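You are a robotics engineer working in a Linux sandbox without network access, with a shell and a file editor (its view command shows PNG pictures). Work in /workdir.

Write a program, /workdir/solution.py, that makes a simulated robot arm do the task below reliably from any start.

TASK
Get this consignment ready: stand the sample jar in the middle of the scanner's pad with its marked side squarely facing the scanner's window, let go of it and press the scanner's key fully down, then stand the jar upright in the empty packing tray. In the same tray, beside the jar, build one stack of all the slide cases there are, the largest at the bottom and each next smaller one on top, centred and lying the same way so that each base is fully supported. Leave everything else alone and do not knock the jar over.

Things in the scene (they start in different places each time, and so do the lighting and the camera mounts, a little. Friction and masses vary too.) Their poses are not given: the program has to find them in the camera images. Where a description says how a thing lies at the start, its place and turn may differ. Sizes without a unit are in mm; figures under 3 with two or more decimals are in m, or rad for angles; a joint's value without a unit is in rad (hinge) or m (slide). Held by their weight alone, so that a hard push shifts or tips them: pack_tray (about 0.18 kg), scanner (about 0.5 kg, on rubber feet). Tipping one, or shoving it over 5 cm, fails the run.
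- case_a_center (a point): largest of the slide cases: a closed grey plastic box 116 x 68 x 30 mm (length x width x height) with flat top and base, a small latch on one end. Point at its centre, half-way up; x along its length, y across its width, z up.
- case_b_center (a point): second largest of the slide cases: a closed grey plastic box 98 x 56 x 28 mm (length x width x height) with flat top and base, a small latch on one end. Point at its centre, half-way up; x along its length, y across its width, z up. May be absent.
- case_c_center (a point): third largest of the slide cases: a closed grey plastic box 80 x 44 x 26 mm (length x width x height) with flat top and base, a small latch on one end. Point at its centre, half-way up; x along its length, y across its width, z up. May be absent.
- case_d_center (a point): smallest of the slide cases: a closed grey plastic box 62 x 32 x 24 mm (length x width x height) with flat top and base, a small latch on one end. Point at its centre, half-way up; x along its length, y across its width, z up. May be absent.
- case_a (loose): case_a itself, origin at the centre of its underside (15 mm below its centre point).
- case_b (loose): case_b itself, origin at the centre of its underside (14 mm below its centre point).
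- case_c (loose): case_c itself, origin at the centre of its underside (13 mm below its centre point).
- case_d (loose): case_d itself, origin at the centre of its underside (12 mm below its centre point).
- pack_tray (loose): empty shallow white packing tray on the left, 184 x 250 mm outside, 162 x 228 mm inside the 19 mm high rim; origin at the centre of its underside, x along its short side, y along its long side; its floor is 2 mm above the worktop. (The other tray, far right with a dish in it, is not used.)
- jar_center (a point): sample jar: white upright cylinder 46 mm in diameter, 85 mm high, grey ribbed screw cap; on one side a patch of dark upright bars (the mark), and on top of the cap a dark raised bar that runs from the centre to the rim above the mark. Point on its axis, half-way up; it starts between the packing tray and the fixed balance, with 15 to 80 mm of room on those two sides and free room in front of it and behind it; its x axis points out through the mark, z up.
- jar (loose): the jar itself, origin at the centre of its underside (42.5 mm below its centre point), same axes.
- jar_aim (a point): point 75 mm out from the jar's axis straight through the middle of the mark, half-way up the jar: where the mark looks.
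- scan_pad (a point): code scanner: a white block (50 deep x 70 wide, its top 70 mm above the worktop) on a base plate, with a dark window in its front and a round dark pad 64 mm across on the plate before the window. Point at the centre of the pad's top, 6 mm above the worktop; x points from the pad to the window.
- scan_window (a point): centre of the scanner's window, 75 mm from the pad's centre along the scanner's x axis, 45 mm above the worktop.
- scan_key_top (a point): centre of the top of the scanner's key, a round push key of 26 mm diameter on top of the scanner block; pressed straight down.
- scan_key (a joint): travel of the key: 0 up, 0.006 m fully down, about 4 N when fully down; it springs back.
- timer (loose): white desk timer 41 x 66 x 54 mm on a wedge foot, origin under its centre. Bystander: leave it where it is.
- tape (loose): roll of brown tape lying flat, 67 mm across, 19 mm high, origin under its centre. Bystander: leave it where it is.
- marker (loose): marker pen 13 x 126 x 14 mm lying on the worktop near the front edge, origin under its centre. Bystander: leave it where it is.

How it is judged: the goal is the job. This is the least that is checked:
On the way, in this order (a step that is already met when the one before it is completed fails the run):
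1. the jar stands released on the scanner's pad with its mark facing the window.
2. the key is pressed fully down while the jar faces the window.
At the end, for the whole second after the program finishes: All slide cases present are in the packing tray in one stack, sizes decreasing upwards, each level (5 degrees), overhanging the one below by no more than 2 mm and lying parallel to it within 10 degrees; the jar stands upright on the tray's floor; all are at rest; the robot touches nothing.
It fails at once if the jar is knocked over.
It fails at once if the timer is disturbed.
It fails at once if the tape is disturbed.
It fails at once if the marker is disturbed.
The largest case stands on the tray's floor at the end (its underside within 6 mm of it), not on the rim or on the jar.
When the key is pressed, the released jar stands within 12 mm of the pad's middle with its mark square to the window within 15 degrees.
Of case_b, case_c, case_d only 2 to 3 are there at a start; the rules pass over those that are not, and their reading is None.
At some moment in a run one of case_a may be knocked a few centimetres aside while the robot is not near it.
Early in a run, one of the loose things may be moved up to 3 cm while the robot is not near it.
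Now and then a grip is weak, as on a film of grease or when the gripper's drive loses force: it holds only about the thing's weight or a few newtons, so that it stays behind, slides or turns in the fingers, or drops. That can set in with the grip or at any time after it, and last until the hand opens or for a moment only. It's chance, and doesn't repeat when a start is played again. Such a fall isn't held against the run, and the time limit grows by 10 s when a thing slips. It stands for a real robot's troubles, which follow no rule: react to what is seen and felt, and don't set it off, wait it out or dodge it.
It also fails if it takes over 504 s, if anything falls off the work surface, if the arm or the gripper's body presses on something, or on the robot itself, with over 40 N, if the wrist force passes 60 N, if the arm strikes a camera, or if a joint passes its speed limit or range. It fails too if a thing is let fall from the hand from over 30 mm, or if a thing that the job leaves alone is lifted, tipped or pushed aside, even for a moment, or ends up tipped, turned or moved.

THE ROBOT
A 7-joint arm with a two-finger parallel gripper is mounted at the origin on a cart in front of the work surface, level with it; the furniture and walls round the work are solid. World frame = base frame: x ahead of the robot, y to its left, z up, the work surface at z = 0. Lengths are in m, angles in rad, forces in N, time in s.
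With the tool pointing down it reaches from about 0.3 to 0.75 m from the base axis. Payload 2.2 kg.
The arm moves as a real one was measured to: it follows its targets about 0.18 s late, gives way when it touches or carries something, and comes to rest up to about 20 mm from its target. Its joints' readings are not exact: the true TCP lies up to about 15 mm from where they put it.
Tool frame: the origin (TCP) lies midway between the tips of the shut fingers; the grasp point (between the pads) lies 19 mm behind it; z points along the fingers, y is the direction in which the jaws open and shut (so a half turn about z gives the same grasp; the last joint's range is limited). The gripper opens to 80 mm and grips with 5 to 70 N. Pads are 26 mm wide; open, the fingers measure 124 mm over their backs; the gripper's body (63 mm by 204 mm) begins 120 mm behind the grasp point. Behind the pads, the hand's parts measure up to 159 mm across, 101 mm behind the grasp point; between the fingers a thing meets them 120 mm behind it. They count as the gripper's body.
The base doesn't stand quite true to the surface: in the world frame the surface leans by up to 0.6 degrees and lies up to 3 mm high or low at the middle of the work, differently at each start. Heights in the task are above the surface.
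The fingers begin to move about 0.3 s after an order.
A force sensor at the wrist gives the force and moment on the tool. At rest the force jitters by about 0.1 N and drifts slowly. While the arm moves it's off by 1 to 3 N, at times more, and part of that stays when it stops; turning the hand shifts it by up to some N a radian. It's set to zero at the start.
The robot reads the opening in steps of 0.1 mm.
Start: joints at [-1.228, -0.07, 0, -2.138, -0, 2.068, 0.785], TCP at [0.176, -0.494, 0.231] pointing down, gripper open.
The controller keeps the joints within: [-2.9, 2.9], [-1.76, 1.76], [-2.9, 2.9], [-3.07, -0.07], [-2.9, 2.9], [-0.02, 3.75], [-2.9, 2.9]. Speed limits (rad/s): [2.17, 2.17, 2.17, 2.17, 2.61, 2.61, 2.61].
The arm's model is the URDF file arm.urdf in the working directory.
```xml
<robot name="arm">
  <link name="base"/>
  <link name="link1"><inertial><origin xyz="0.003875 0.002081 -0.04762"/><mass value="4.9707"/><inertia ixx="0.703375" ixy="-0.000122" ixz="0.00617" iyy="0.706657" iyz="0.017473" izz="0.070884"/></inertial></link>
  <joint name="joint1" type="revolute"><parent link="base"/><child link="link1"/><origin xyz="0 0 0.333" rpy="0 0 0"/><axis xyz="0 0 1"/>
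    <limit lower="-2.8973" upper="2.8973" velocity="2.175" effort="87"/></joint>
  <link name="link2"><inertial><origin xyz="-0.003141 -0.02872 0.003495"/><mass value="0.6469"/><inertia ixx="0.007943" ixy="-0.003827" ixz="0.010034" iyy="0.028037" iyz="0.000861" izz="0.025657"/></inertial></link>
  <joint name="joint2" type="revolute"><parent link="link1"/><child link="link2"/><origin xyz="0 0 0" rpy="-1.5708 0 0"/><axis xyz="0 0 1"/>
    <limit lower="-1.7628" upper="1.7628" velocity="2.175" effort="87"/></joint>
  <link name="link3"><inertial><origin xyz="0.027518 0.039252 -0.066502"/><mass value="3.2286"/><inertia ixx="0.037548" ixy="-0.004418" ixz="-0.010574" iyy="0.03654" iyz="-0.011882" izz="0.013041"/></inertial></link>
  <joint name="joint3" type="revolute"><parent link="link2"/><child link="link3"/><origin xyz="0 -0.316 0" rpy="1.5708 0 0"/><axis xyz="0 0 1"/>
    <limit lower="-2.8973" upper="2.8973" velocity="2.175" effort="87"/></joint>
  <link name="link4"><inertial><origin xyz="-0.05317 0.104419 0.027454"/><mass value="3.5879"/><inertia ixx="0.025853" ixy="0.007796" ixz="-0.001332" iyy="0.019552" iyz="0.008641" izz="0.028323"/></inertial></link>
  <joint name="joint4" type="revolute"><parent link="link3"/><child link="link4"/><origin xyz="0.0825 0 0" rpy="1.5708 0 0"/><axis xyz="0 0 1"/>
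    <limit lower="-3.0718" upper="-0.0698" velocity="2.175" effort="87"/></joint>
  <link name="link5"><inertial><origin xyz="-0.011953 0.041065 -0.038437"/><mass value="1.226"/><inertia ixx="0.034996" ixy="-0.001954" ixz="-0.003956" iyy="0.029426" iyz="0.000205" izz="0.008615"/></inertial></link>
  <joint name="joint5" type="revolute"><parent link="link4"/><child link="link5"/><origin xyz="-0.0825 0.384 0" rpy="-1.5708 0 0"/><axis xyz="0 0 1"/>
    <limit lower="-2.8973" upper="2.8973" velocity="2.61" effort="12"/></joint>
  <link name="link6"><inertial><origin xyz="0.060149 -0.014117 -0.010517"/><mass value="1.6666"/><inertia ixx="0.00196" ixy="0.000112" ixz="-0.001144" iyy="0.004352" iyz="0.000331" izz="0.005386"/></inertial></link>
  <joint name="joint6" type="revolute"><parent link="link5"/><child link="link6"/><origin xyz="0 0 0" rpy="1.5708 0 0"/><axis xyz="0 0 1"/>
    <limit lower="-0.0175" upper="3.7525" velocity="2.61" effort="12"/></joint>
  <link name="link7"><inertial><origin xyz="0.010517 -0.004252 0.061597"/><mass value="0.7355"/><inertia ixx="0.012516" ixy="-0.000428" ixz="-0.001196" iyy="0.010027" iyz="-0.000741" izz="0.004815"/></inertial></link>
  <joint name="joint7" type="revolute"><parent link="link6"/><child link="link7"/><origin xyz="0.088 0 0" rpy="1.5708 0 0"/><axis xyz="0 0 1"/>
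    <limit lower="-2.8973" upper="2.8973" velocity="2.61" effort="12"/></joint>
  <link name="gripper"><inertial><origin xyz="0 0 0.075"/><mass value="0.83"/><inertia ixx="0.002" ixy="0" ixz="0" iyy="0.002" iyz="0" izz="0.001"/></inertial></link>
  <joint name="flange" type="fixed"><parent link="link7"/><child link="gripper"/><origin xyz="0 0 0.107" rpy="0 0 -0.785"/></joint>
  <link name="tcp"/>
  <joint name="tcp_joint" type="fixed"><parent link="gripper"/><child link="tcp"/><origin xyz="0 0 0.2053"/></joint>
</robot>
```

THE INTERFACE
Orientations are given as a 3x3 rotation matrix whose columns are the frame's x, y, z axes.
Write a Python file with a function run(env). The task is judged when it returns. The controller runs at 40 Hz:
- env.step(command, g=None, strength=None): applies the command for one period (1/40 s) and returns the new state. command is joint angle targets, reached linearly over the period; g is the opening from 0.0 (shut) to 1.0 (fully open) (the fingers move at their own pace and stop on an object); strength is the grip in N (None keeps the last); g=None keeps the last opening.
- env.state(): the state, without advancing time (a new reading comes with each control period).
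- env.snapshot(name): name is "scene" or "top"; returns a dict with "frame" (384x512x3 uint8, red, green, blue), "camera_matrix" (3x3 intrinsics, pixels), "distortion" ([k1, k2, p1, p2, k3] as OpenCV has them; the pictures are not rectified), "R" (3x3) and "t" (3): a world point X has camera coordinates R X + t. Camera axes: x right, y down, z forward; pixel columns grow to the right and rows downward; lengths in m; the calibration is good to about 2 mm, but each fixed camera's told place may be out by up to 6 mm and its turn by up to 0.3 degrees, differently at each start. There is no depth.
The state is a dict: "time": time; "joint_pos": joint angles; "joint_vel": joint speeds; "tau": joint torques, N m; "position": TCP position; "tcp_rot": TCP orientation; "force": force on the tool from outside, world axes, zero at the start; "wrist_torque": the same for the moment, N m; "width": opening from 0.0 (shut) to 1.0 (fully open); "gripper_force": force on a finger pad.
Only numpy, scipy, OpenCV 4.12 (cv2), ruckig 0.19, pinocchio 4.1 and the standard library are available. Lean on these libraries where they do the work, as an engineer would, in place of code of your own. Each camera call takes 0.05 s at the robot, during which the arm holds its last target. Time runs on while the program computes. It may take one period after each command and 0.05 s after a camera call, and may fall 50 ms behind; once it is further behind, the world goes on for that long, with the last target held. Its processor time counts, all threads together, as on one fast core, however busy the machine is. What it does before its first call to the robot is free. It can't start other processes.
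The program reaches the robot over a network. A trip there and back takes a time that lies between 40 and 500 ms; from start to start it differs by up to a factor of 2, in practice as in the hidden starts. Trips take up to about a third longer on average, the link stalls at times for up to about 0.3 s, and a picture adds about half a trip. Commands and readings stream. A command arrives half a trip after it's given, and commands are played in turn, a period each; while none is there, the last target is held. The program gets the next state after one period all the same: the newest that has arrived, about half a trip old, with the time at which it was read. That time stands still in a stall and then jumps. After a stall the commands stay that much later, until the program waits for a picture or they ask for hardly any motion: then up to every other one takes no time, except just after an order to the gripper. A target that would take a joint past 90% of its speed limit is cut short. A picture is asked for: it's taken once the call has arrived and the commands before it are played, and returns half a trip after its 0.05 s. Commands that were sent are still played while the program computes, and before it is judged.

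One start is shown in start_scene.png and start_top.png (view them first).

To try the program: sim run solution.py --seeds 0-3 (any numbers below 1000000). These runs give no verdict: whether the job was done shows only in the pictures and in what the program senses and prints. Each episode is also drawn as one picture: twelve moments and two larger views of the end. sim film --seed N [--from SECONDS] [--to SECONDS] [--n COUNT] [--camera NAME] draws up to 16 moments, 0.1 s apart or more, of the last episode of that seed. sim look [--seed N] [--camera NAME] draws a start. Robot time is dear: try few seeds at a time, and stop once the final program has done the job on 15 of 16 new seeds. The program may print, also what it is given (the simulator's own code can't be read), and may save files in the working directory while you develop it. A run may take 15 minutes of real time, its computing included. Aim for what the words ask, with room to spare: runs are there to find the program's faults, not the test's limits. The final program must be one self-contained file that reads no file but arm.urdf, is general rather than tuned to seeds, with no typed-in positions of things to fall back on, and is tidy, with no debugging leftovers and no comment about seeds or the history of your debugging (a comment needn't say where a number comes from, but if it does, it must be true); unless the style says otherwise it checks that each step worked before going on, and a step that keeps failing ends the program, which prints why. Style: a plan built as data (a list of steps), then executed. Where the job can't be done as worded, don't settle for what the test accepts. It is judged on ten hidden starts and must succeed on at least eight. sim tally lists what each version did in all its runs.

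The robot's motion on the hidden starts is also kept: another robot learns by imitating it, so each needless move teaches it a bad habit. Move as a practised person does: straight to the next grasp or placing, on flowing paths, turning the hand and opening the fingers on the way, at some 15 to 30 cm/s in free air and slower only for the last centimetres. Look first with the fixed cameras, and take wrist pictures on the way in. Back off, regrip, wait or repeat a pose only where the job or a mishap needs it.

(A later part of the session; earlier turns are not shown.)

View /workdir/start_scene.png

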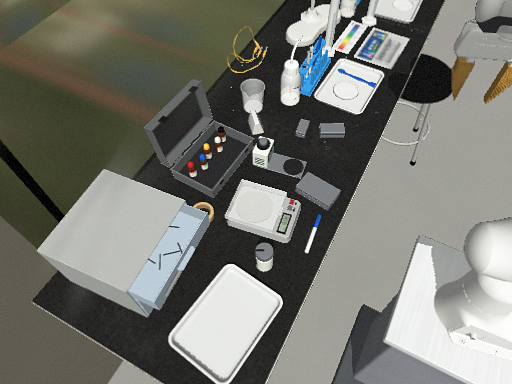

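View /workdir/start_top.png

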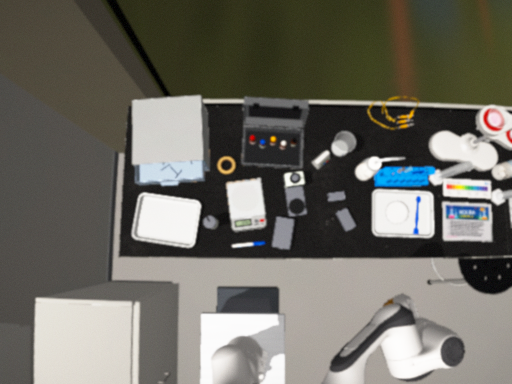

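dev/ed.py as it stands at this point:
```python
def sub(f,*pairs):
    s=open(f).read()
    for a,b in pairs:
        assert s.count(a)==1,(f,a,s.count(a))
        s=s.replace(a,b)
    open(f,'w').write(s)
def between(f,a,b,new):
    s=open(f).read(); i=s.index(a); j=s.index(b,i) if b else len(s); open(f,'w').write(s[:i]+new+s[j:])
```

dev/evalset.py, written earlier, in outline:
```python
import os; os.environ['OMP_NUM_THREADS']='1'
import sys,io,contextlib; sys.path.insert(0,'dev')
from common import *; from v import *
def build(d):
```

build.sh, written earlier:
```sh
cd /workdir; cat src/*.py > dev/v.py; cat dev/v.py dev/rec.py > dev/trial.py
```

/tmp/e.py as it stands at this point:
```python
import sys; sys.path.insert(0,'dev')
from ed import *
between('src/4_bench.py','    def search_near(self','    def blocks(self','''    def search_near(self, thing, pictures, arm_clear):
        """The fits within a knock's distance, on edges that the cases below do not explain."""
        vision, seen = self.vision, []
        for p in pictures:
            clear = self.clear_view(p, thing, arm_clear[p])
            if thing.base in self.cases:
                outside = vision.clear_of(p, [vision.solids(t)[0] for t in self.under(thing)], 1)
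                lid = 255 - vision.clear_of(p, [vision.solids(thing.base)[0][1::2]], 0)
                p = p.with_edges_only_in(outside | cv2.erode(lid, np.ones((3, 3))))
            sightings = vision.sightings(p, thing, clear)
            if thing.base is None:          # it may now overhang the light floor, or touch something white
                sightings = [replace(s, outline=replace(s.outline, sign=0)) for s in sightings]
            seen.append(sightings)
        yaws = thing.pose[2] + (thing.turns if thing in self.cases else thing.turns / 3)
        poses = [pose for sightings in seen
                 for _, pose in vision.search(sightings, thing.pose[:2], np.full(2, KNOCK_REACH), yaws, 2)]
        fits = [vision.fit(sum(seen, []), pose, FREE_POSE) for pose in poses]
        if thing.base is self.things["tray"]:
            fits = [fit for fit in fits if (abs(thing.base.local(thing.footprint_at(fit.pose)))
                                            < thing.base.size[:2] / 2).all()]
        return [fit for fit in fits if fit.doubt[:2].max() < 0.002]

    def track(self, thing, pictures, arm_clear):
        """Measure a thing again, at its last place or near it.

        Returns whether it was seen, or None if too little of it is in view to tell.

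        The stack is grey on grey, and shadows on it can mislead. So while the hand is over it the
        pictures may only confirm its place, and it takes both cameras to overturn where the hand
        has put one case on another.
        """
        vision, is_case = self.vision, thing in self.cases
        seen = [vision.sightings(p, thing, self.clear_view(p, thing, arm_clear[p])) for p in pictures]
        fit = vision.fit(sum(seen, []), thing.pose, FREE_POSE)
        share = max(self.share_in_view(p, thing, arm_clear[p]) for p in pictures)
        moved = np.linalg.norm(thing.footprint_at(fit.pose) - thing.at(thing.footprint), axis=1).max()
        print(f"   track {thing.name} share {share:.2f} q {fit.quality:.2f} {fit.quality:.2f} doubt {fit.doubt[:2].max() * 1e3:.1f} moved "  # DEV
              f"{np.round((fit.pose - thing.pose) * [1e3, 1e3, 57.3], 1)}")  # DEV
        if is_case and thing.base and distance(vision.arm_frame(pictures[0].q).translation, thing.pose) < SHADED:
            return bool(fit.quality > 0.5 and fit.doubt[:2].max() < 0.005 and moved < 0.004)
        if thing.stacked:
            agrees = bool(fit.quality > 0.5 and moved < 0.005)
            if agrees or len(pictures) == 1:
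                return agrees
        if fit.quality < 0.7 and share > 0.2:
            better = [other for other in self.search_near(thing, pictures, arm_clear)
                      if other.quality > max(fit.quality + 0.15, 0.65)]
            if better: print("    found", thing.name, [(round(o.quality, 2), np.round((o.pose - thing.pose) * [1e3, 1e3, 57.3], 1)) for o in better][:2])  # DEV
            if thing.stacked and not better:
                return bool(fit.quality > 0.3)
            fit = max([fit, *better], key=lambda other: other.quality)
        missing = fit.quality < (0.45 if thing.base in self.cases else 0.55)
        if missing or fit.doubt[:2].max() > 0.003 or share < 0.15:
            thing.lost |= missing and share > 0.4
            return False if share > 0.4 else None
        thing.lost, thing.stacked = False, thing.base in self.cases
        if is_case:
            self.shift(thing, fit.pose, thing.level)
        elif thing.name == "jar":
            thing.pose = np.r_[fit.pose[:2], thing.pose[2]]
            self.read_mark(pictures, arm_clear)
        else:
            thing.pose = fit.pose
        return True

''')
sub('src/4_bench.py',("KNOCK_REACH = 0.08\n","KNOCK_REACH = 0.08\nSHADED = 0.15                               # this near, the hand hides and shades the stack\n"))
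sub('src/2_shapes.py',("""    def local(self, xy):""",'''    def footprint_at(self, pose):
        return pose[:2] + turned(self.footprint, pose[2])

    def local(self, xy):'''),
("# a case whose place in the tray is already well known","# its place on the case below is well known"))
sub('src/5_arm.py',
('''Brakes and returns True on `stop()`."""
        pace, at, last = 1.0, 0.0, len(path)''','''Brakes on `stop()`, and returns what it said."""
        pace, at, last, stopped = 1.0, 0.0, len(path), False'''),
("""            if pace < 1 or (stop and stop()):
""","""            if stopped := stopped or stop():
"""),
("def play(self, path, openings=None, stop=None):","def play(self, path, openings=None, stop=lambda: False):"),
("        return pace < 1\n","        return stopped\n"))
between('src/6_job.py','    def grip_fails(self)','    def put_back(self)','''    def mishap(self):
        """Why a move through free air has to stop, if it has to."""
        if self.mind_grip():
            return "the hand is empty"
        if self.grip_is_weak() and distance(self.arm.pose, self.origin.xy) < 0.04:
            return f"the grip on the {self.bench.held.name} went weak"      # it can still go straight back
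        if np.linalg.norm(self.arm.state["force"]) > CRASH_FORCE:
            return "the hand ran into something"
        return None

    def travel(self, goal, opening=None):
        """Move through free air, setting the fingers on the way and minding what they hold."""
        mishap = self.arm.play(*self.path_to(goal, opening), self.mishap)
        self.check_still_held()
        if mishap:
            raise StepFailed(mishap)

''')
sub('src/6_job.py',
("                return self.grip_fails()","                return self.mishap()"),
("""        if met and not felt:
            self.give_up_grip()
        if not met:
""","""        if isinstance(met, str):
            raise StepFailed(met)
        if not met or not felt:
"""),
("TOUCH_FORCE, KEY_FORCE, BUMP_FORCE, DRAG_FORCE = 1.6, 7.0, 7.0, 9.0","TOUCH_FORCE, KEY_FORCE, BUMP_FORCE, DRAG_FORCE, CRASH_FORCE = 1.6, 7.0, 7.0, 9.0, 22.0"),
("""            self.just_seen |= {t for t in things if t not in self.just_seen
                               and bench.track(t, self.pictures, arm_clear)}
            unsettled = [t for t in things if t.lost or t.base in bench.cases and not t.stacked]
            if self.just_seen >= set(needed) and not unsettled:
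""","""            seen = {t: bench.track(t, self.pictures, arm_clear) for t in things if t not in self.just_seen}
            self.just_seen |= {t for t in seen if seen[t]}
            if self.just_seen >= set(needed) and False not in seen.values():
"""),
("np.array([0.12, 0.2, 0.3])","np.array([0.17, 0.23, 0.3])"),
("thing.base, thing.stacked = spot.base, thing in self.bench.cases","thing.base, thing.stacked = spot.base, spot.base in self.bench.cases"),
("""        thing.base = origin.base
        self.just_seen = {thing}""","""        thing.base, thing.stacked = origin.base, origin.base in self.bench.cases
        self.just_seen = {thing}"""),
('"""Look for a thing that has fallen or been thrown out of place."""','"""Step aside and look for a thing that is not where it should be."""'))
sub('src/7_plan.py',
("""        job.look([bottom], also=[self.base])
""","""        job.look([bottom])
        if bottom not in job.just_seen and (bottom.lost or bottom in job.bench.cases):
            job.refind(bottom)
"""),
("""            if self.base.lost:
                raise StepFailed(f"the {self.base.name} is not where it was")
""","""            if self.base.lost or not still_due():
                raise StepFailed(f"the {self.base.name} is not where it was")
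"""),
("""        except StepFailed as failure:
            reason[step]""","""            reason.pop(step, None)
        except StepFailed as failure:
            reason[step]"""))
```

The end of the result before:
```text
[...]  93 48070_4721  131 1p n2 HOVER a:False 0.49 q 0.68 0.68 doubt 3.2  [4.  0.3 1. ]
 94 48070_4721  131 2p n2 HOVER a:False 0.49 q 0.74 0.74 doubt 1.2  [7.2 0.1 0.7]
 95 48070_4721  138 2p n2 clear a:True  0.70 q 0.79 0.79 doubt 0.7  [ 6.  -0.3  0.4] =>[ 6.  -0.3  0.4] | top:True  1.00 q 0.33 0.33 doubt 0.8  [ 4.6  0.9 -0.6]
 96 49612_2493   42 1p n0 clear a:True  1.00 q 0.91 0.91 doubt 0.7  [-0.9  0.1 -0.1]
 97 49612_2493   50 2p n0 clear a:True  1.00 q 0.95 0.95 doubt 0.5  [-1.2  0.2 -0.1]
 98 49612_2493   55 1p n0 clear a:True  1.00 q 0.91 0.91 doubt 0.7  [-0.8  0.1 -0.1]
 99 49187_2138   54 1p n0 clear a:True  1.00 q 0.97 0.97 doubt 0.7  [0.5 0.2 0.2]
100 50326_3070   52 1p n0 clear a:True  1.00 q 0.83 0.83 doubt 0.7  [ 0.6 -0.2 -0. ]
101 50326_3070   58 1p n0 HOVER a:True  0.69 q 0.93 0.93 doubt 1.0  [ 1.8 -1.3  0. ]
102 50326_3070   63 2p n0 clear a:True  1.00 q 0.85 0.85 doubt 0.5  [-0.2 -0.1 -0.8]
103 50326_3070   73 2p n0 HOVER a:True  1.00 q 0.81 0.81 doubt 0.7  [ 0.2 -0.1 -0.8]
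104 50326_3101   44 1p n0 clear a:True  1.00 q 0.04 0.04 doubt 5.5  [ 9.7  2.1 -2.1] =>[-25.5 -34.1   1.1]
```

```bash
cd /workdir; cat > /tmp/e.py <<'EOF'
import sys; sys.path.insert(0,'dev')
from ed import *
sub('src/4_bench.py',
("""        moved = np.linalg.norm(thing.footprint_at(fit.pose) - thing.at(thing.footprint), axis=1).max()
""","""        change = np.r_[thing.local(fit.pose[:2]), fit.pose[2] - thing.pose[2]]
        unmoved = bool(fit.quality > 0.5 and fit.doubt[:2].max() < 0.005 and (abs(change) < SAME_POSE).all())
"""),
("""            return bool(fit.quality > 0.5 and fit.doubt[:2].max() < 0.005 and moved < 0.004)
        if thing.stacked:
            agrees = bool(fit.quality > 0.5 and moved < 0.005)
            if agrees or len(pictures) == 1:
                return agrees
""","""            return unmoved
        if thing.stacked and (unmoved or len(pictures) == 1):
            return unmoved
"""),
("KNOCK_REACH = 0.08\n","SAME_POSE = np.array([0.0045, 0.003, 0.05])  # along, across, yaw\nKNOCK_REACH = 0.08\n"))
EOF
python3 /tmp/e.py; sh build.sh; cat > dev/evalknock.py <<'EOF'
from evalset import *
rng=np.random.default_rng(int(sys.argv[1]) if len(sys.argv)>1 else 0); from collections import Counter
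cnt=Counter()
for i,d in enumerate(D):
    if 80<=i<=95 and i not in (80,81,83) or i==103: continue
    b,P,C=build(d); a=b['case_a']; hover=distance(b.vision.arm_frame(P[0].q).translation,a.pose)<SHADED
    if not hover: run1(b,b['tray'],P,C); run1(b,a,P,C)
    true=a.pose.copy(); tray=b['tray']
    for mag in (0.008,0.014,0.022,0.032,0.045,0.062):
      for rep in range(3 if hover else 1):
        for _ in range(200):
            ang=rng.uniform(0,6.283); pose=true+np.r_[mag*np.cos(ang),mag*np.sin(ang),rng.normal()*mag*1.5]
            if (abs(tray.local(a.footprint_at(pose)))<TRAY_INSIDE/2+0.01).all(): break
        b.shift(a,pose,a.level); a.lost=False
        r,m,s=run1(b,a,P,C); err=(a.pose-true)*[1e3,1e3,57.3]; err[2]=wrap(err[2],180)
        k=('hover' if hover else 'clear%d'%len(P),mag,'no' if not r else 'right' if abs(err).max()<3 else 'WRONG'); cnt[k]+=1
        if k[2]=='WRONG' or (k[2]=='no' and not hover): print(i,k,'n',len(b.load_on(a)),((pose-true)*[1e3,1e3,57.3]).round(1),err.round(1),s)
        b.shift(a,true,a.level)
for k in sorted(cnt): print(k,cnt[k])
EOF
cd dev; cd ..; python3 - <<'EOF'
import sys; sys.path.insert(0,'dev'); exec(open('dev/evalknock.py').read())
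EOF
```

```text
2 ('clear1', 0.032, 'no') n 1 [-7.6 31.1  1. ] [-7.6 31.1  1. ]  0.91 q 0.06 0.06 doubt 2.4  [  3.1   0.8 -11.2]
2 ('clear1', 0.045, 'no') n 1 [-37.5  24.9   1.4] [-37.5  24.9   1.4]  0.86 q 0.38 0.38 doubt 0.9  [ -1.1 -11.5  -3. ]
2 ('clear1', 0.062, 'no') n 1 [-9.3 61.3 -4.5] [-9.3 61.3 -4.5]  0.99 q 0.13 0.13 doubt 1.3  [ 0.2 -1.3 -3.5]
3 ('hover', 0.014, 'WRONG') n 1 [  2.2 -13.8  -0.6] [  2.2 -13.8  -0.6]  0.60 q 0.73 0.73 doubt 1.0  [-3.8 -2.6  0.6]
4 ('clear1', 0.032, 'no') n 2 [-28.4  14.8  -3.2] [-28.4  14.8  -3.2]  0.97 q 0.14 0.14 doubt 1.3  [-0.1 -4.   3. ]
4 ('clear1', 0.062, 'no') n 2 [10.7 61.1  3.4] [10.7 61.1  3.4]  0.99 q 0.30 0.30 doubt 1.0  [ 3.7 -5.3 -4.5]
5 ('clear2', 0.014, 'WRONG') n 2 [ -2.9 -13.7   0.4] [ -1.9 -15.6  -0.6]  0.91 q 0.73 0.73 doubt 0.7  [ 1.  -1.9 -1. ]
5 ('clear2', 0.032, 'no') n 2 [ 0.7 32.  -2.9] [ 0.7 32.  -2.9]  1.00 q 0.36 0.36 doubt 0.7  [4.4 0.8 1.5]
5 ('clear2', 0.045, 'no') n 2 [-35.4  27.8   5.7] [-35.4  27.8   5.7]  0.96 q 0.29 0.29 doubt 0.9  [-1.1 -1.8 -6.9]
5 ('clear2', 0.062, 'no') n 2 [-33.8  52.   10.8] [-33.8  52.   10.8]  0.95 q 0.23 0.23 doubt 0.9  [  0.8   3.9 -11.8]
6 ('clear1', 0.014, 'WRONG') n 0 [-13.8   2.1  -0.1] [-19.6   2.1   0. ]  1.00 q 0.79 0.79 doubt 0.7  [-5.7  0.1  0.1]
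14 ('clear1', 0.008, 'WRONG') n 1 [ 4.5 -6.6  0.8] [  2.  -13.6   0.3]  0.70 q 0.82 0.82 doubt 2.9  [-2.5 -7.  -0.5]
14 ('clear1', 0.022, 'WRONG') n 1 [ 19.2 -10.7  -1.3] [ 15.  -11.5   0.1]  0.69 q 0.78 0.78 doubt 1.0  [-4.2 -0.8  1.4]
14 ('clear1', 0.045, 'no') n 1 [14.7 42.5  2. ] [14.7 42.5  2. ]  0.70 q 0.12 0.12 doubt 4.7  [ -0.2 -12.7  -8.4]
16 ('clear1', 0.014, 'no') n 2 [ -9.8 -10.   -1.1] [ -9.8 -10.   -1.1]  0.69 q 0.81 0.81 doubt 3.1  [-8.7 -4.4  1.6]
16 ('clear1', 0.022, 'no') n 2 [ 8.4 20.3 -0.2] [ 8.4 20.3 -0.2]  0.69 q 0.33 0.33 doubt 1.5  [ 4.4 -5.5 -1.1]
16 ('clear1', 0.045, 'WRONG') n 2 [ 34.5 -28.9   4.6] [ 29.2 -26.    0.1]  0.68 q 0.74 0.74 doubt 0.8  [-5.2  2.9 -4.4]
16 ('clear1', 0.062, 'no') n 2 [-15.9  59.9  -1.2] [-15.9  59.9  -1.2]  0.51 q 0.02 0.02 doubt 20.0  [-0.   0.3 -0.2]
17 ('hover', 0.014, 'WRONG') n 2 [  1.2 -13.9   0.8] [  1.2 -13.9   0.8]  0.38 q 0.81 0.81 doubt 1.1  [2.7 3.1 0.1]
17 ('hover', 0.032, 'WRONG') n 2 [31.5  5.7  2.2] [31.5  5.7  2.2]  0.34 q 0.67 0.67 doubt 1.1  [-4.  -3.2 -2.6]
17 ('hover', 0.032, 'WRONG') n 2 [32.   0.  -1.9] [32.   0.  -1.9]  0.33 q 0.68 0.68 doubt 1.2  [-4.5  2.3  1.4]
18 ('clear1', 0.008, 'WRONG') n 3 [ 7.7  2.1 -0.2] [14.1  0.4 -0.3]  0.70 q 0.83 0.83 doubt 0.9  [ 6.4 -1.7 -0. ]
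18 ('clear1', 0.014, 'no') n 3 [ 5.7 12.8 -2.1] [ 5.7 12.8 -2.1]  0.66 q 0.30 0.30 doubt 1.3  [-6.2  3.6  1.6]
18 ('clear1', 0.022, 'WRONG') n 3 [ 19.1 -11.   -0.3] [ 14.8 -11.    0.1]  0.71 q 0.82 0.82 doubt 1.0  [-4.2  0.   0.4]
18 ('clear1', 0.032, 'no') n 3 [26.5 18.   5.2] [26.5 18.   5.2]  0.71 q 0.16 0.16 doubt 3.6  [-0.4 -6.9 -6.8]
18 ('clear1', 0.045, 'no') n 3 [-1.9 45.  -2.5] [-1.9 45.  -2.5]  0.66 q 0.31 0.31 doubt 2.3  [ 0.4 -4.7 -0.8]
18 ('clear1', 0.062, 'no') n 3 [23.5 57.4  7.4] [23.5 57.4  7.4]  0.56 q 0.11 0.11 doubt 4.1  [ 2.6  5.8 -0.1]
19 ('clear2', 0.022, 'no') n 3 [-21.1   6.2   3.1] [-21.1   6.2   3.1]  0.62 q 0.28 0.28 doubt 3.0  [  4.2 -10.9  -2.7]
19 ('clear2', 0.032, 'no') n 3 [-9.2 30.7 -0.3] [-9.2 30.7 -0.3]  0.71 q 0.30 0.30 doubt 3.6  [ 5.6 -3.9  2.5]
19 ('clear2', 0.045, 'no') n 3 [ 3.9 44.8  6. ] [ 3.9 44.8  6. ]  0.62 q 0.16 0.16 doubt 3.6  [-9.9  2.   8.9]
19 ('clear2', 0.062, 'no') n 3 [-7.1 61.6  6.1] [-7.1 61.6  6.1]  0.61 q 0.33 0.33 doubt 0.9  [  0.2 -12.5  -1. ]
21 ('hover', 0.014, 'WRONG') n 0 [-14.    0.5   2.7] [-14.    0.5   2.7]  0.70 q 0.79 0.79 doubt 2.9  [-3.4 -2.7 -2.6]
22 ('clear1', 0.014, 'WRONG') n 1 [-9.8 10.  -0.4] [-1.1 -3.6  0.7]  0.70 q 0.43 0.43 doubt 5.7  [  8.4 -10.8   1.5]
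22 ('clear1', 0.022, 'no') n 1 [-9.  20.1  0.9] [-9.  20.1  0.9]  0.71 q 0.51 0.51 doubt 1.3  [ 7.6 -8.9 -0.4]
22 ('clear1', 0.045, 'no') n 1 [-12.2  43.3   3.7] [-12.2  43.3   3.7]  0.62 q 0.20 0.20 doubt 2.1  [ 6.6 -3.8 -1.3]
22 ('clear1', 0.062, 'WRONG') n 1 [ 5.  61.8  4.6] [  0.8 -14.9   0.2]  0.54 q 0.10 0.10 doubt 1.6  [-16.8  14.2  34. ]
23 ('hover', 0.022, 'WRONG') n 1 [ 11.2 -19.   -0.7] [ 11.2 -19.   -0.7]  0.32 q 1.00 1.00 doubt 1.1  [2.3 2.1 0.9]
23 ('hover', 0.032, 'WRONG') n 1 [-22.9 -22.4  -1.5] [-22.9 -22.4  -1.5]  0.42 q 0.72 0.72 doubt 3.6  [4.2 2.7 2. ]
24 ('clear1', 0.008, 'WRONG') n 2 [ 8.   0.1 -0.2] [13.1  0.9 -0.1]  0.70 q 0.80 0.80 doubt 1.2  [5.1 0.7 0.2]
24 ('clear1', 0.014, 'WRONG') n 2 [14.   0.6  3.3] [13.4 -0.   0. ]  0.71 q 0.86 0.86 doubt 0.9  [-0.6 -0.7 -3.3]
24 ('clear1', 0.022, 'no') n 2 [-18.2 -12.3  -1.5] [-18.2 -12.3  -1.5]  0.69 q 0.86 0.86 doubt 3.1  [ 3.4 -5.6  1.9]
24 ('clear1', 0.045, 'WRONG') n 2 [ 40.3 -20.   -3. ] [  0.7 -14.    0.6]  0.66 q 0.34 0.34 doubt 1.2  [-1.4 -3.6  3.7]
24 ('clear1', 0.062, 'WRONG') n 2 [-22.9  57.6  -0.3] [-0.3 -4.5  0.4]  0.54 q 0.44 0.44 doubt 1.3  [ 1.  -0.9  0.4]
25 ('hover', 0.032, 'WRONG') n 2 [31.9 -2.  -2.5] [31.9 -2.  -2.5]  0.36 q 0.75 0.75 doubt 1.0  [-2.7  1.2  1.9]
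26 ('clear1', 0.014, 'WRONG') n 3 [  9.6 -10.2   0.1] [ 13.7 -13.1   0.3]  0.70 q 0.78 0.78 doubt 1.3  [ 4.  -2.9  0.2]
26 ('clear1', 0.045, 'no') n 3 [24.6 37.7 -6. ] [24.6 37.7 -6. ]  0.71 q 0.12 0.12 doubt 2.0  [ 0.8 -1.   2.9]
26 ('clear1', 0.062, 'no') n 3 [ 8.3 61.4 -4.8] [ 8.3 61.4 -4.8]  0.55 q 0.03 0.03 doubt 13.1  [-5.5 -0.1 -2. ]
27 ('clear2', 0.008, 'WRONG') n 3 [8.  0.6 0.7] [11.9  0.8  0. ]  0.70 q 0.76 0.76 doubt 1.2  [ 4.   0.2 -0.7]
27 ('clear2', 0.014, 'WRONG') n 3 [13.8 -2.2 -1.3] [12.7  0.7  0.1]  0.71 q 0.83 0.83 doubt 1.0  [-1.1  2.9  1.4]
27 ('clear2', 0.022, 'no') n 3 [14.9 16.2 -0.1] [14.9 16.2 -0.1]  0.71 q 0.26 0.26 doubt 1.6  [-1.6 -4.7 -6. ]
27 ('clear2', 0.032, 'no') n 3 [18.2 26.3  2.5] [18.2 26.3  2.5]  0.65 q 0.25 0.25 doubt 3.0  [ 2.3 -4.5 -1.1]
27 ('clear2', 0.045, 'no') n 3 [-9.9 43.9 -1. ] [-9.9 43.9 -1. ]  0.71 q 0.04 0.04 doubt 5.2  [-2.3 -7.7  5.7]
27 ('clear2', 0.062, 'WRONG') n 3 [21.5 58.1 -0.1] [  0.1 -14.1   0.3]  0.59 q 0.14 0.14 doubt 1.7  [-4.7  4.2  0.8]
30 ('clear1', 0.014, 'WRONG') n 1 [13.9  1.9  2.1] [13.   1.3  0.1]  0.70 q 0.83 0.83 doubt 1.0  [-0.9 -0.6 -2. ]
30 ('clear1', 0.022, 'no') n 1 [ 5.7 21.2 -0.1] [ 5.7 21.2 -0.1]  0.70 q 0.20 0.20 doubt 2.3  [ 7.7 -4.9 -1.8]
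30 ('clear1', 0.045, 'no') n 1 [-8.1 44.3  3.4] [-8.1 44.3  3.4]  0.66 q 0.20 0.20 doubt 1.8  [ 4.3 -4.4 -4.2]
30 ('clear1', 0.062, 'WRONG') n 1 [-29.2  54.7   5.9] [-45.4   1.6 -89.1]  0.52 q 0.53 0.53 doubt 1.0  [ 1.6 -5.8 -5.1]
33 ('hover', 0.022, 'WRONG') n 0 [ -7.9 -20.5   2.5] [ -7.9 -20.5   2.5]  0.18 q 0.58 0.58 doubt 3.9  [ 3.3 -3.3 -2.6]
34 ('clear1', 0.032, 'no') n 1 [14.6 28.5  1.1] [14.6 28.5  1.1]  0.89 q 0.03 0.03 doubt 1.2  [-3.5 -0.6 -1.9]
37 ('clear1', 0.032, 'no') n 2 [32.   1.7 -3.1] [32.   1.7 -3.1]  0.92 q 0.14 0.14 doubt 1.0  [-0.7 -3.6 -1.2]
37 ('clear1', 0.062, 'no') n 2 [24.  57.2  1.7] [24.  57.2  1.7]  0.93 q 0.08 0.08 doubt 1.8  [-2.1 -0.7 -2.8]
38 ('clear2', 0.022, 'WRONG') n 2 [ -0.1 -22.   -1.9] [ -3.4 -17.   -0.2]  0.86 q 0.74 0.74 doubt 0.6  [-3.3  5.   1.6]
38 ('clear2', 0.032, 'no') n 2 [30.2 10.7  1. ] [30.2 10.7  1. ]  0.87 q 0.18 0.18 doubt 1.1  [-0.7 -3.6 -5.2]
40 ('hover', 0.008, 'WRONG') n 0 [-7.8 -1.7 -0.3] [-7.8 -1.7 -0.3]  0.59 q 0.53 0.53 doubt 1.0  [-1.2  1.9  1. ]
40 ('hover', 0.022, 'WRONG') n 0 [-21.8   3.    0.1] [-21.8   3.    0.1]  0.70 q 0.81 0.81 doubt 0.9  [ 2.7 -2.5  0.2]
41 ('clear1', 0.014, 'no') n 1 [-4.8 13.1  1.1] [-4.8 13.1  1.1]  0.71 q 0.43 0.43 doubt 3.0  [ 5.8 -9.6  0.3]
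41 ('clear1', 0.032, 'no') n 1 [13.  29.3  2.8] [13.  29.3  2.8]  0.69 q 0.37 0.37 doubt 1.6  [  1.3 -11.3  -2.6]
41 ('clear1', 0.062, 'no') n 1 [-17.6  59.4  -6.6] [-17.6  59.4  -6.6]  0.56 q 0.50 0.50 doubt 3.0  [-0.9 -1.3  7. ]
42 ('hover', 0.008, 'WRONG') n 1 [ 7.6  2.4 -0.3] [ 7.6  2.4 -0.3]  0.34 q 1.00 1.00 doubt 1.2  [-3.8 -1.9  1.3]
43 ('clear1', 0.014, 'WRONG') n 2 [-10.6   9.2  -0.4] [-0.3 -3.3 -0.1]  0.71 q 0.13 0.13 doubt 1.3  [ 4.1 -0.9 -0.4]
43 ('clear1', 0.022, 'WRONG') n 2 [-19.7   9.8   1.3] [-21.4  -2.1   0.2]  0.70 q 0.78 0.78 doubt 0.9  [ -1.7 -11.9  -1.1]
43 ('clear1', 0.032, 'WRONG') n 2 [  1.9 -31.9   0.8] [  0.1 -26.5   0.9]  0.70 q 0.73 0.73 doubt 0.7  [-1.8  5.5  0.1]
43 ('clear1', 0.045, 'no') n 2 [ 7.  44.4 -6.7] [ 7.  44.4 -6.7]  0.62 q 0.17 0.17 doubt 2.8  [-2.1 -3.1  1.5]
43 ('clear1', 0.062, 'no') n 2 [10.8 61.1 -0.8] [10.8 61.1 -0.8]  0.51 q 0.04 0.04 doubt 19.9  [ 1.1  8.2 -2.5]
44 ('hover', 0.014, 'WRONG') n 2 [14.   1.1  1.6] [14.   1.1  1.6]  0.38 q 0.91 0.91 doubt 1.0  [ 1.4 -1.2 -0.3]
44 ('hover', 0.022, 'WRONG') n 2 [ 17.  -14.    1.4] [ 17.  -14.    1.4]  0.32 q 1.00 1.00 doubt 1.0  [-2.   3.  -0.6]
44 ('hover', 0.022, 'WRONG') n 2 [-19.8  -9.6   0.6] [-19.8  -9.6   0.6]  0.47 q 0.80 0.80 doubt 0.9  [ 0.3 -0.4  0.5]
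45 ('clear1', 0.014, 'no') n 3 [-10.8   8.9   1.8] [-10.8   8.9   1.8]  0.71 q 0.11 0.11 doubt 1.3  [ 3.4 -1.  -2.2]
45 ('clear1', 0.032, 'WRONG') n 3 [ 22.3 -23.    1.8] [ 25.7 -26.8   0.3]  0.65 q 0.73 0.73 doubt 1.3  [ 3.4 -3.8 -1.5]
45 ('clear1', 0.045, 'no') n 3 [-8.8 44.1  0.9] [-8.8 44.1  0.9]  0.71 q 0.30 0.30 doubt 1.4  [ 9.2 -6.3  2.3]
45 ('clear1', 0.062, 'WRONG') n 3 [-15.8  60.   -2.8] [ 0.1 -3.3 -0.7]  0.54 q 0.52 0.52 doubt 3.0  [-3.  -5.9  3.4]
46 ('clear2', 0.014, 'WRONG') n 3 [12.8 -5.7 -0.3] [12.7 -1.  -0. ]  0.68 q 0.81 0.81 doubt 0.7  [-0.1  4.7  0.3]
46 ('clear2', 0.022, 'WRONG') n 3 [ 16.8 -14.2  -4. ] [ 11.9 -12.    0.1]  0.70 q 0.78 0.78 doubt 0.9  [-4.9  2.2  4.1]
46 ('clear2', 0.032, 'WRONG') n 3 [32.  -0.6  5.1] [27.2 -2.5 -0.3]  0.70 q 0.76 0.76 doubt 0.8  [-4.8 -1.9 -5.4]
46 ('clear2', 0.045, 'no') n 3 [-24.9  37.5   5. ] [-24.9  37.5   5. ]  0.65 q 0.47 0.47 doubt 0.9  [-5.8 -6.1 -4.5]
46 ('clear2', 0.062, 'no') n 3 [ 3.3 61.9  8.5] [ 3.3 61.9  8.5]  0.60 q 0.11 0.11 doubt 5.4  [ 1.8  3.2 -9.6]
49 ('clear1', 0.022, 'WRONG') n 1 [ 14.3 -16.8  -1. ] [ 13.3 -12.3   0.2]  0.70 q 0.79 0.79 doubt 0.9  [-0.9  4.5  1.2]
49 ('clear1', 0.032, 'no') n 1 [-20.8  24.3   1.6] [-20.8  24.3   1.6]  0.70 q 0.39 0.39 doubt 1.2  [ 0.7  0.9 -1.7]
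49 ('clear1', 0.045, 'no') n 1 [-10.2  43.8  -2.3] [-10.2  43.8  -2.3]  0.70 q 0.11 0.11 doubt 4.8  [10.2  2.7 -1.2]
50 ('clear1', 0.014, 'WRONG') n 1 [ -6.5 -12.4  -0.3] [ -0.8 -11.9   0.3]  0.66 q 0.82 0.82 doubt 0.8  [5.7 0.5 0.6]
50 ('clear1', 0.022, 'no') n 1 [ 7.  20.8 -2.7] [ 7.  20.8 -2.7]  0.66 q 0.19 0.19 doubt 1.7  [-5.2 10.9 -0.3]
50 ('clear1', 0.032, 'no') n 1 [-22.   23.3  -3.9] [-22.   23.3  -3.9]  0.70 q 0.34 0.34 doubt 1.2  [1.8 2.1 4. ]
50 ('clear1', 0.045, 'no') n 1 [-19.8  40.4  -7.8] [-19.8  40.4  -7.8]  0.63 q 0.38 0.38 doubt 2.8  [0.5 6.1 7.7]
51 ('hover', 0.014, 'WRONG') n 1 [  4.  -13.4   0.7] [  4.  -13.4   0.7]  0.29 q 0.81 0.81 doubt 1.0  [-2.   1.4 -0.8]
51 ('hover', 0.022, 'WRONG') n 1 [-21.9   1.5  -0.3] [-21.9   1.5  -0.3]  0.45 q 0.87 0.87 doubt 1.0  [ 2.4 -1.4  0.6]
52 ('clear1', 0.022, 'no') n 2 [-11.6  18.7  -1.9] [-11.6  18.7  -1.9]  0.69 q 0.16 0.16 doubt 20.0  [ 9.3 -0.6 -2.7]
52 ('clear1', 0.045, 'no') n 2 [-1.4 45.   6.4] [-1.4 45.   6.4]  0.69 q 0.10 0.10 doubt 8.4  [ 5.   8.5 -9.5]
53 ('clear2', 0.014, 'WRONG') n 2 [ -6.4 -12.4  -1.4] [ -0.5 -12.5   0.2]  0.68 q 0.84 0.84 doubt 0.8  [ 5.9 -0.   1.6]
53 ('clear2', 0.022, 'WRONG') n 2 [-16.8 -14.2  -0.3] [-20.4 -12.2   0.5]  0.62 q 0.79 0.79 doubt 0.8  [-3.5  2.   0.7]
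53 ('clear2', 0.045, 'no') n 2 [18.3 41.1  4.6] [18.3 41.1  4.6]  0.70 q 0.34 0.34 doubt 1.1  [ -2.2 -14.1  -6.7]
53 ('clear2', 0.062, 'no') n 2 [-17.9  59.4   1.9] [-17.9  59.4   1.9]  0.56 q 0.44 0.44 doubt 1.0  [-0.4 -3.5 -1.5]
54 ('clear2', 0.014, 'WRONG') n 2 [13.5  3.8 -0.5] [14.  -1.1 -0. ]  0.70 q 0.75 0.75 doubt 1.0  [ 0.5 -4.9  0.4]
54 ('clear2', 0.062, 'no') n 2 [-13.5  60.5  -5.1] [-13.5  60.5  -5.1]  0.55 q 0.42 0.42 doubt 1.1  [-4.5 -1.   5.3]
55 ('clear1', 0.014, 'WRONG') n 0 [-13.8  -2.3   1.1] [-18.2  -0.9   0.2]  1.00 q 0.75 0.75 doubt 2.9  [-4.4  1.4 -0.9]
56 ('hover', 0.014, 'WRONG') n 0 [  6.1 -12.6  -0.7] [  6.1 -12.6  -0.7]  0.41 q 0.52 0.52 doubt 3.5  [-3.1 -2.1  1.6]
58 ('clear1', 0.022, 'no') n 1 [ 8.2 20.4 -1. ] [ 8.2 20.4 -1. ]  0.71 q 0.12 0.12 doubt 4.2  [ 3.9 -6.5 -4.4]
58 ('clear1', 0.032, 'no') n 1 [-17.4  26.8  -0.7] [-17.4  26.8  -0.7]  0.67 q 0.38 0.38 doubt 4.2  [-4.7 -8.9  1. ]
58 ('clear1', 0.045, 'WRONG') n 1 [-12.2  43.3  -7. ] [-0.1 -3.8  0.4]  0.71 q 0.15 0.15 doubt 3.7  [-9.2  5.7  7.1]
58 ('clear1', 0.062, 'no') n 1 [-19.4  58.9  -1.3] [-19.4  58.9  -1.3]  0.53 q 0.39 0.39 doubt 4.0  [-4.2  2.7  1.6]
59 ('hover', 0.022, 'WRONG') n 1 [ 16.4 -14.6   2.1] [ 16.4 -14.6   2.1]  0.30 q 1.00 1.00 doubt 1.0  [-1.8  1.2 -2.6]
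59 ('hover', 0.022, 'WRONG') n 1 [-18.1 -12.5   1.7] [-18.1 -12.5   1.7]  0.41 q 0.75 0.75 doubt 3.6  [-1.  -2.1 -0.8]
60 ('clear1', 0.014, 'WRONG') n 2 [-1.4 13.9  2.5] [-0.4 15.4 -3.5]  0.66 q 0.56 0.56 doubt 3.0  [ 1.1  1.4 -6.1]
60 ('clear1', 0.032, 'WRONG') n 2 [  3.6 -31.8  -4.8] [  2.  -27.3   1.5]  0.71 q 0.75 0.75 doubt 0.8  [-1.6  4.5  6.3]
60 ('clear1', 0.062, 'no') n 2 [-6.8 61.6  2. ] [-6.8 61.6  2. ]  0.50 q 0.13 0.13 doubt 5.1  [-1.8  1.3  9.1]
61 ('clear2', 0.014, 'no') n 2 [-10.6   9.1   1.3] [-10.6   9.1   1.3]  0.67 q 0.35 0.35 doubt 1.3  [ 5.6 -4.8 -1.6]
61 ('clear2', 0.022, 'no') n 2 [ 1.3 22.   0.2] [ 1.3 22.   0.2]  0.71 q 0.31 0.31 doubt 1.3  [-1.1  0.4 -1. ]
61 ('clear2', 0.045, 'no') n 2 [-22.2  39.1   9.9] [-22.2  39.1   9.9]  0.62 q 0.05 0.05 doubt 3.6  [ -7.6 -11.2  -9.8]
61 ('clear2', 0.062, 'no') n 2 [-15.1  60.1  -1.2] [-15.1  60.1  -1.2]  0.52 q 0.15 0.15 doubt 1.5  [-2.2  1.6  1.7]
63 ('hover', 0.014, 'WRONG') n 0 [13.6 -3.2  0.8] [13.6 -3.2  0.8]  0.66 q 0.60 0.60 doubt 3.4  [ 1.   1.4 -1.1]
63 ('hover', 0.032, 'WRONG') n 0 [31.7 -4.2 -0.1] [31.7 -4.2 -0.1]  0.63 q 0.58 0.58 doubt 3.7  [-0.1  0.6 -0.6]
64 ('clear1', 0.008, 'WRONG') n 1 [ 4.4 -6.7  0. ] [ 8.8 -0.3 -0.1]  0.70 q 0.69 0.69 doubt 0.9  [ 4.4  6.4 -0.1]
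64 ('clear1', 0.014, 'no') n 1 [-14.   -0.9   1.1] [-14.   -0.9   1.1]  0.69 q 0.65 0.65 doubt 4.1  [ 7.7  1.8 -1. ]
64 ('clear1', 0.032, 'no') n 1 [-26.8  17.5  -0.1] [-26.8  17.5  -0.1]  0.70 q 0.22 0.22 doubt 1.4  [-4.5  2.2 -0.6]
64 ('clear1', 0.062, 'no') n 1 [13.4 60.5 -3.7] [13.4 60.5 -3.7]  0.42 q 0.05 0.05 doubt 13.2  [-4.3 -1.7  0. ]
65 ('hover', 0.008, 'WRONG') n 1 [ 7.5  2.6 -0.4] [ 7.5  2.6 -0.4]  0.46 q 0.62 0.62 doubt 1.1  [ 1.4 -3.   0.5]
67 ('hover', 0.014, 'WRONG') n 2 [ -3.8 -13.5  -0.3] [ -3.8 -13.5  -0.3]  0.32 q 0.88 0.88 doubt 3.7  [ 2.7 -1.2 -0.2]
68 ('clear1', 0.014, 'WRONG') n 2 [13.4 -3.9 -1.5] [13.6 -1.3 -0.1]  0.65 q 0.74 0.74 doubt 1.0  [0.2 2.6 1.4]
68 ('clear1', 0.022, 'no') n 2 [-20.8   7.1   3.3] [-20.8   7.1   3.3]  0.70 q 0.34 0.34 doubt 4.1  [ 6.2 -5.3 -3.3]
68 ('clear1', 0.032, 'no') n 2 [-14.1  28.7   1.9] [-14.1  28.7   1.9]  0.68 q 0.00 0.00 doubt 20.0  [0. 0. 0.]
68 ('clear1', 0.045, 'no') n 2 [-0.6 45.  -1.7] [-0.6 45.  -1.7]  0.49 q 0.20 0.20 doubt 1.6  [6.4 2.2 0.5]
69 ('hover', 0.014, 'WRONG') n 2 [  2.  -13.9  -2. ] [  2.  -13.9  -2. ]  0.46 q 0.77 0.77 doubt 1.1  [-2.5  1.2  2.1]
70 ('hover', 0.014, 'WRONG') n 2 [14.  -0.4 -0.3] [14.  -0.4 -0.3]  0.49 q 0.70 0.70 doubt 1.0  [ 0.  -0.4  0.3]
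71 ('clear1', 0.008, 'WRONG') n 3 [-0.5 -8.   0.1] [ -0.9 -13.    0.3]  0.71 q 0.69 0.69 doubt 1.2  [-0.5 -5.   0.2]
71 ('clear1', 0.014, 'no') n 3 [ 4.7 13.2  0.9] [ 4.7 13.2  0.9]  0.68 q 0.23 0.23 doubt 4.7  [-3.9 -2.8 -1.5]
71 ('clear1', 0.032, 'no') n 3 [ 4.7 31.6  5.7] [ 4.7 31.6  5.7]  0.66 q 0.22 0.22 doubt 1.6  [-0.5 11.9 -6.5]
71 ('clear1', 0.045, 'no') n 3 [-31.2  32.5  -0.2] [-31.2  32.5  -0.2]  0.66 q 0.16 0.16 doubt 1.5  [ 1.1  0.5 -0.4]
72 ('clear2', 0.022, 'no') n 3 [-6.3 21.1  1.5] [-6.3 21.1  1.5]  0.70 q 0.40 0.40 doubt 1.3  [  7.5 -11.6   1.2]
72 ('clear2', 0.032, 'no') n 3 [-27.2  16.8  -0.2] [-27.2  16.8  -0.2]  0.70 q 0.33 0.33 doubt 1.3  [-4.4 -6.  -0.7]
75 ('clear1', 0.014, 'WRONG') n 1 [ -5.3 -12.9   0.7] [ -1.5 -13.7  -0.4]  0.70 q 0.59 0.59 doubt 0.8  [ 3.9 -0.8 -1.1]
75 ('clear1', 0.062, 'no') n 1 [ 4.4 61.8  1.9] [ 4.4 61.8  1.9]  0.50 q 0.32 0.32 doubt 1.0  [  3.1 -12.3 -13.2]
76 ('hover', 0.014, 'WRONG') n 1 [14.  -0.3 -1.9] [14.  -0.3 -1.9]  0.39 q 0.74 0.74 doubt 3.5  [-1.1 -1.   2.2]
76 ('hover', 0.045, 'WRONG') n 1 [-15.1  42.4  -2. ] [-15.1  42.4  -2. ]  0.63 q 0.51 0.51 doubt 2.9  [-1.8 -1.6  2.5]
77 ('clear1', 0.022, 'no') n 2 [-20.4   8.3  -0.3] [-20.4   8.3  -0.3]  0.71 q 0.77 0.77 doubt 3.1  [-5.3 -8.3  0.3]
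77 ('clear1', 0.032, 'no') n 2 [29.6 12.1 -2.8] [29.6 12.1 -2.8]  0.71 q 0.21 0.21 doubt 1.2  [-1.1 -0.6  2.1]
77 ('clear1', 0.045, 'WRONG') n 2 [ 5.1 44.7  7.5] [ 2.9 35.   0.6]  0.68 q 0.66 0.66 doubt 3.0  [-2.3 -9.7 -6.9]
77 ('clear1', 0.062, 'WRONG') n 2 [-8.5 61.4  4.6] [ 0.2 -4.5  0.7]  0.49 q 0.04 0.04 doubt 20.0  [ 7.   0.4 -4. ]
78 ('hover', 0.014, 'WRONG') n 2 [  8.8 -10.9  -0.2] [  8.8 -10.9  -0.2]  0.49 q 0.52 0.52 doubt 3.8  [-1.6 -1.1  2. ]
78 ('hover', 0.022, 'WRONG') n 2 [-22.    0.3   1. ] [-22.    0.3   1. ]  0.60 q 0.64 0.64 doubt 1.1  [ 3.1  0.7 -0.9]
78 ('hover', 0.032, 'WRONG') n 2 [31.8 -3.4 -0.6] [31.8 -3.4 -0.6]  0.46 q 0.65 0.65 doubt 3.0  [ 1.9 -0.2  1.3]
79 ('hover', 0.008, 'WRONG') n 2 [7.5 2.8 1.8] [7.5 2.8 1.8]  0.54 q 0.81 0.81 doubt 1.1  [-0.2 -1.4 -0.9]
79 ('hover', 0.032, 'WRONG') n 2 [ 17.9 -26.5   1.2] [ 17.9 -26.5   1.2]  0.36 q 0.62 0.62 doubt 1.3  [1.6 0.3 1.3]
80 ('clear1', 0.014, 'no') n 2 [-12.5  -6.3  -2.2] [-12.5  -6.3  -2.2]  0.71 q 0.06 0.06 doubt 19.9  [-0.1 -0.7 -4. ]
80 ('clear1', 0.032, 'no') n 2 [ 13.6 -29.    1.8] [ 13.6 -29.    1.8]  0.71 q 0.41 0.41 doubt 0.9  [ 5.4 -0.5 -2.3]
80 ('clear1', 0.045, 'WRONG') n 2 [-25.1  37.3  -3.4] [-49.3  13.   90. ]  0.70 q 0.59 0.59 doubt 3.0  [ 1.6 -2.2  3.6]
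80 ('clear1', 0.062, 'no') n 2 [32.8 52.6 -4. ] [32.8 52.6 -4. ]  0.55 q 0.03 0.03 doubt 19.6  [ 0.8 -0.2 -0.6]
('clear1', 0.008, 'WRONG') 5
('clear1', 0.008, 'right') 38
('clear1', 0.014, 'WRONG') 11
('clear1', 0.014, 'no') 7
('clear1', 0.014, 'right') 25
('clear1', 0.022, 'WRONG') 4
('clear1', 0.022, 'no') 9
('clear1', 0.022, 'right') 30
('clear1', 0.032, 'WRONG') 3
('clear1', 0.032, 'no') 14
('clear1', 0.032, 'right') 26
('clear1', 0.045, 'WRONG') 5
('clear1', 0.045, 'no') 13
('clear1', 0.045, 'right') 25
('clear1', 0.062, 'WRONG') 5
('clear1', 0.062, 'no') 13
('clear1', 0.062, 'right') 25
('clear2', 0.008, 'WRONG') 1
('clear2', 0.008, 'right') 14
('clear2', 0.014, 'WRONG') 5
('clear2', 0.014, 'no') 1
('clear2', 0.014, 'right') 9
('clear2', 0.022, 'WRONG') 3
('clear2', 0.022, 'no') 4
('clear2', 0.022, 'right') 8
('clear2', 0.032, 'WRONG') 1
('clear2', 0.032, 'no') 5
('clear2', 0.032, 'right') 9
('clear2', 0.045, 'no') 6
('clear2', 0.045, 'right') 9
('clear2', 0.062, 'WRONG') 1
('clear2', 0.062, 'no') 6
('clear2', 0.062, 'right') 8
('hover', 0.008, 'WRONG') 4
('hover', 0.008, 'no') 95
('hover', 0.014, 'WRONG') 12
('hover', 0.014, 'no') 87
('hover', 0.022, 'WRONG') 9
('hover', 0.022, 'no') 90
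('hover', 0.032, 'WRONG') 7
('hover', 0.032, 'no') 92
('hover', 0.045, 'WRONG') 1
('hover', 0.045, 'no') 98
('hover', 0.062, 'no') 99
```

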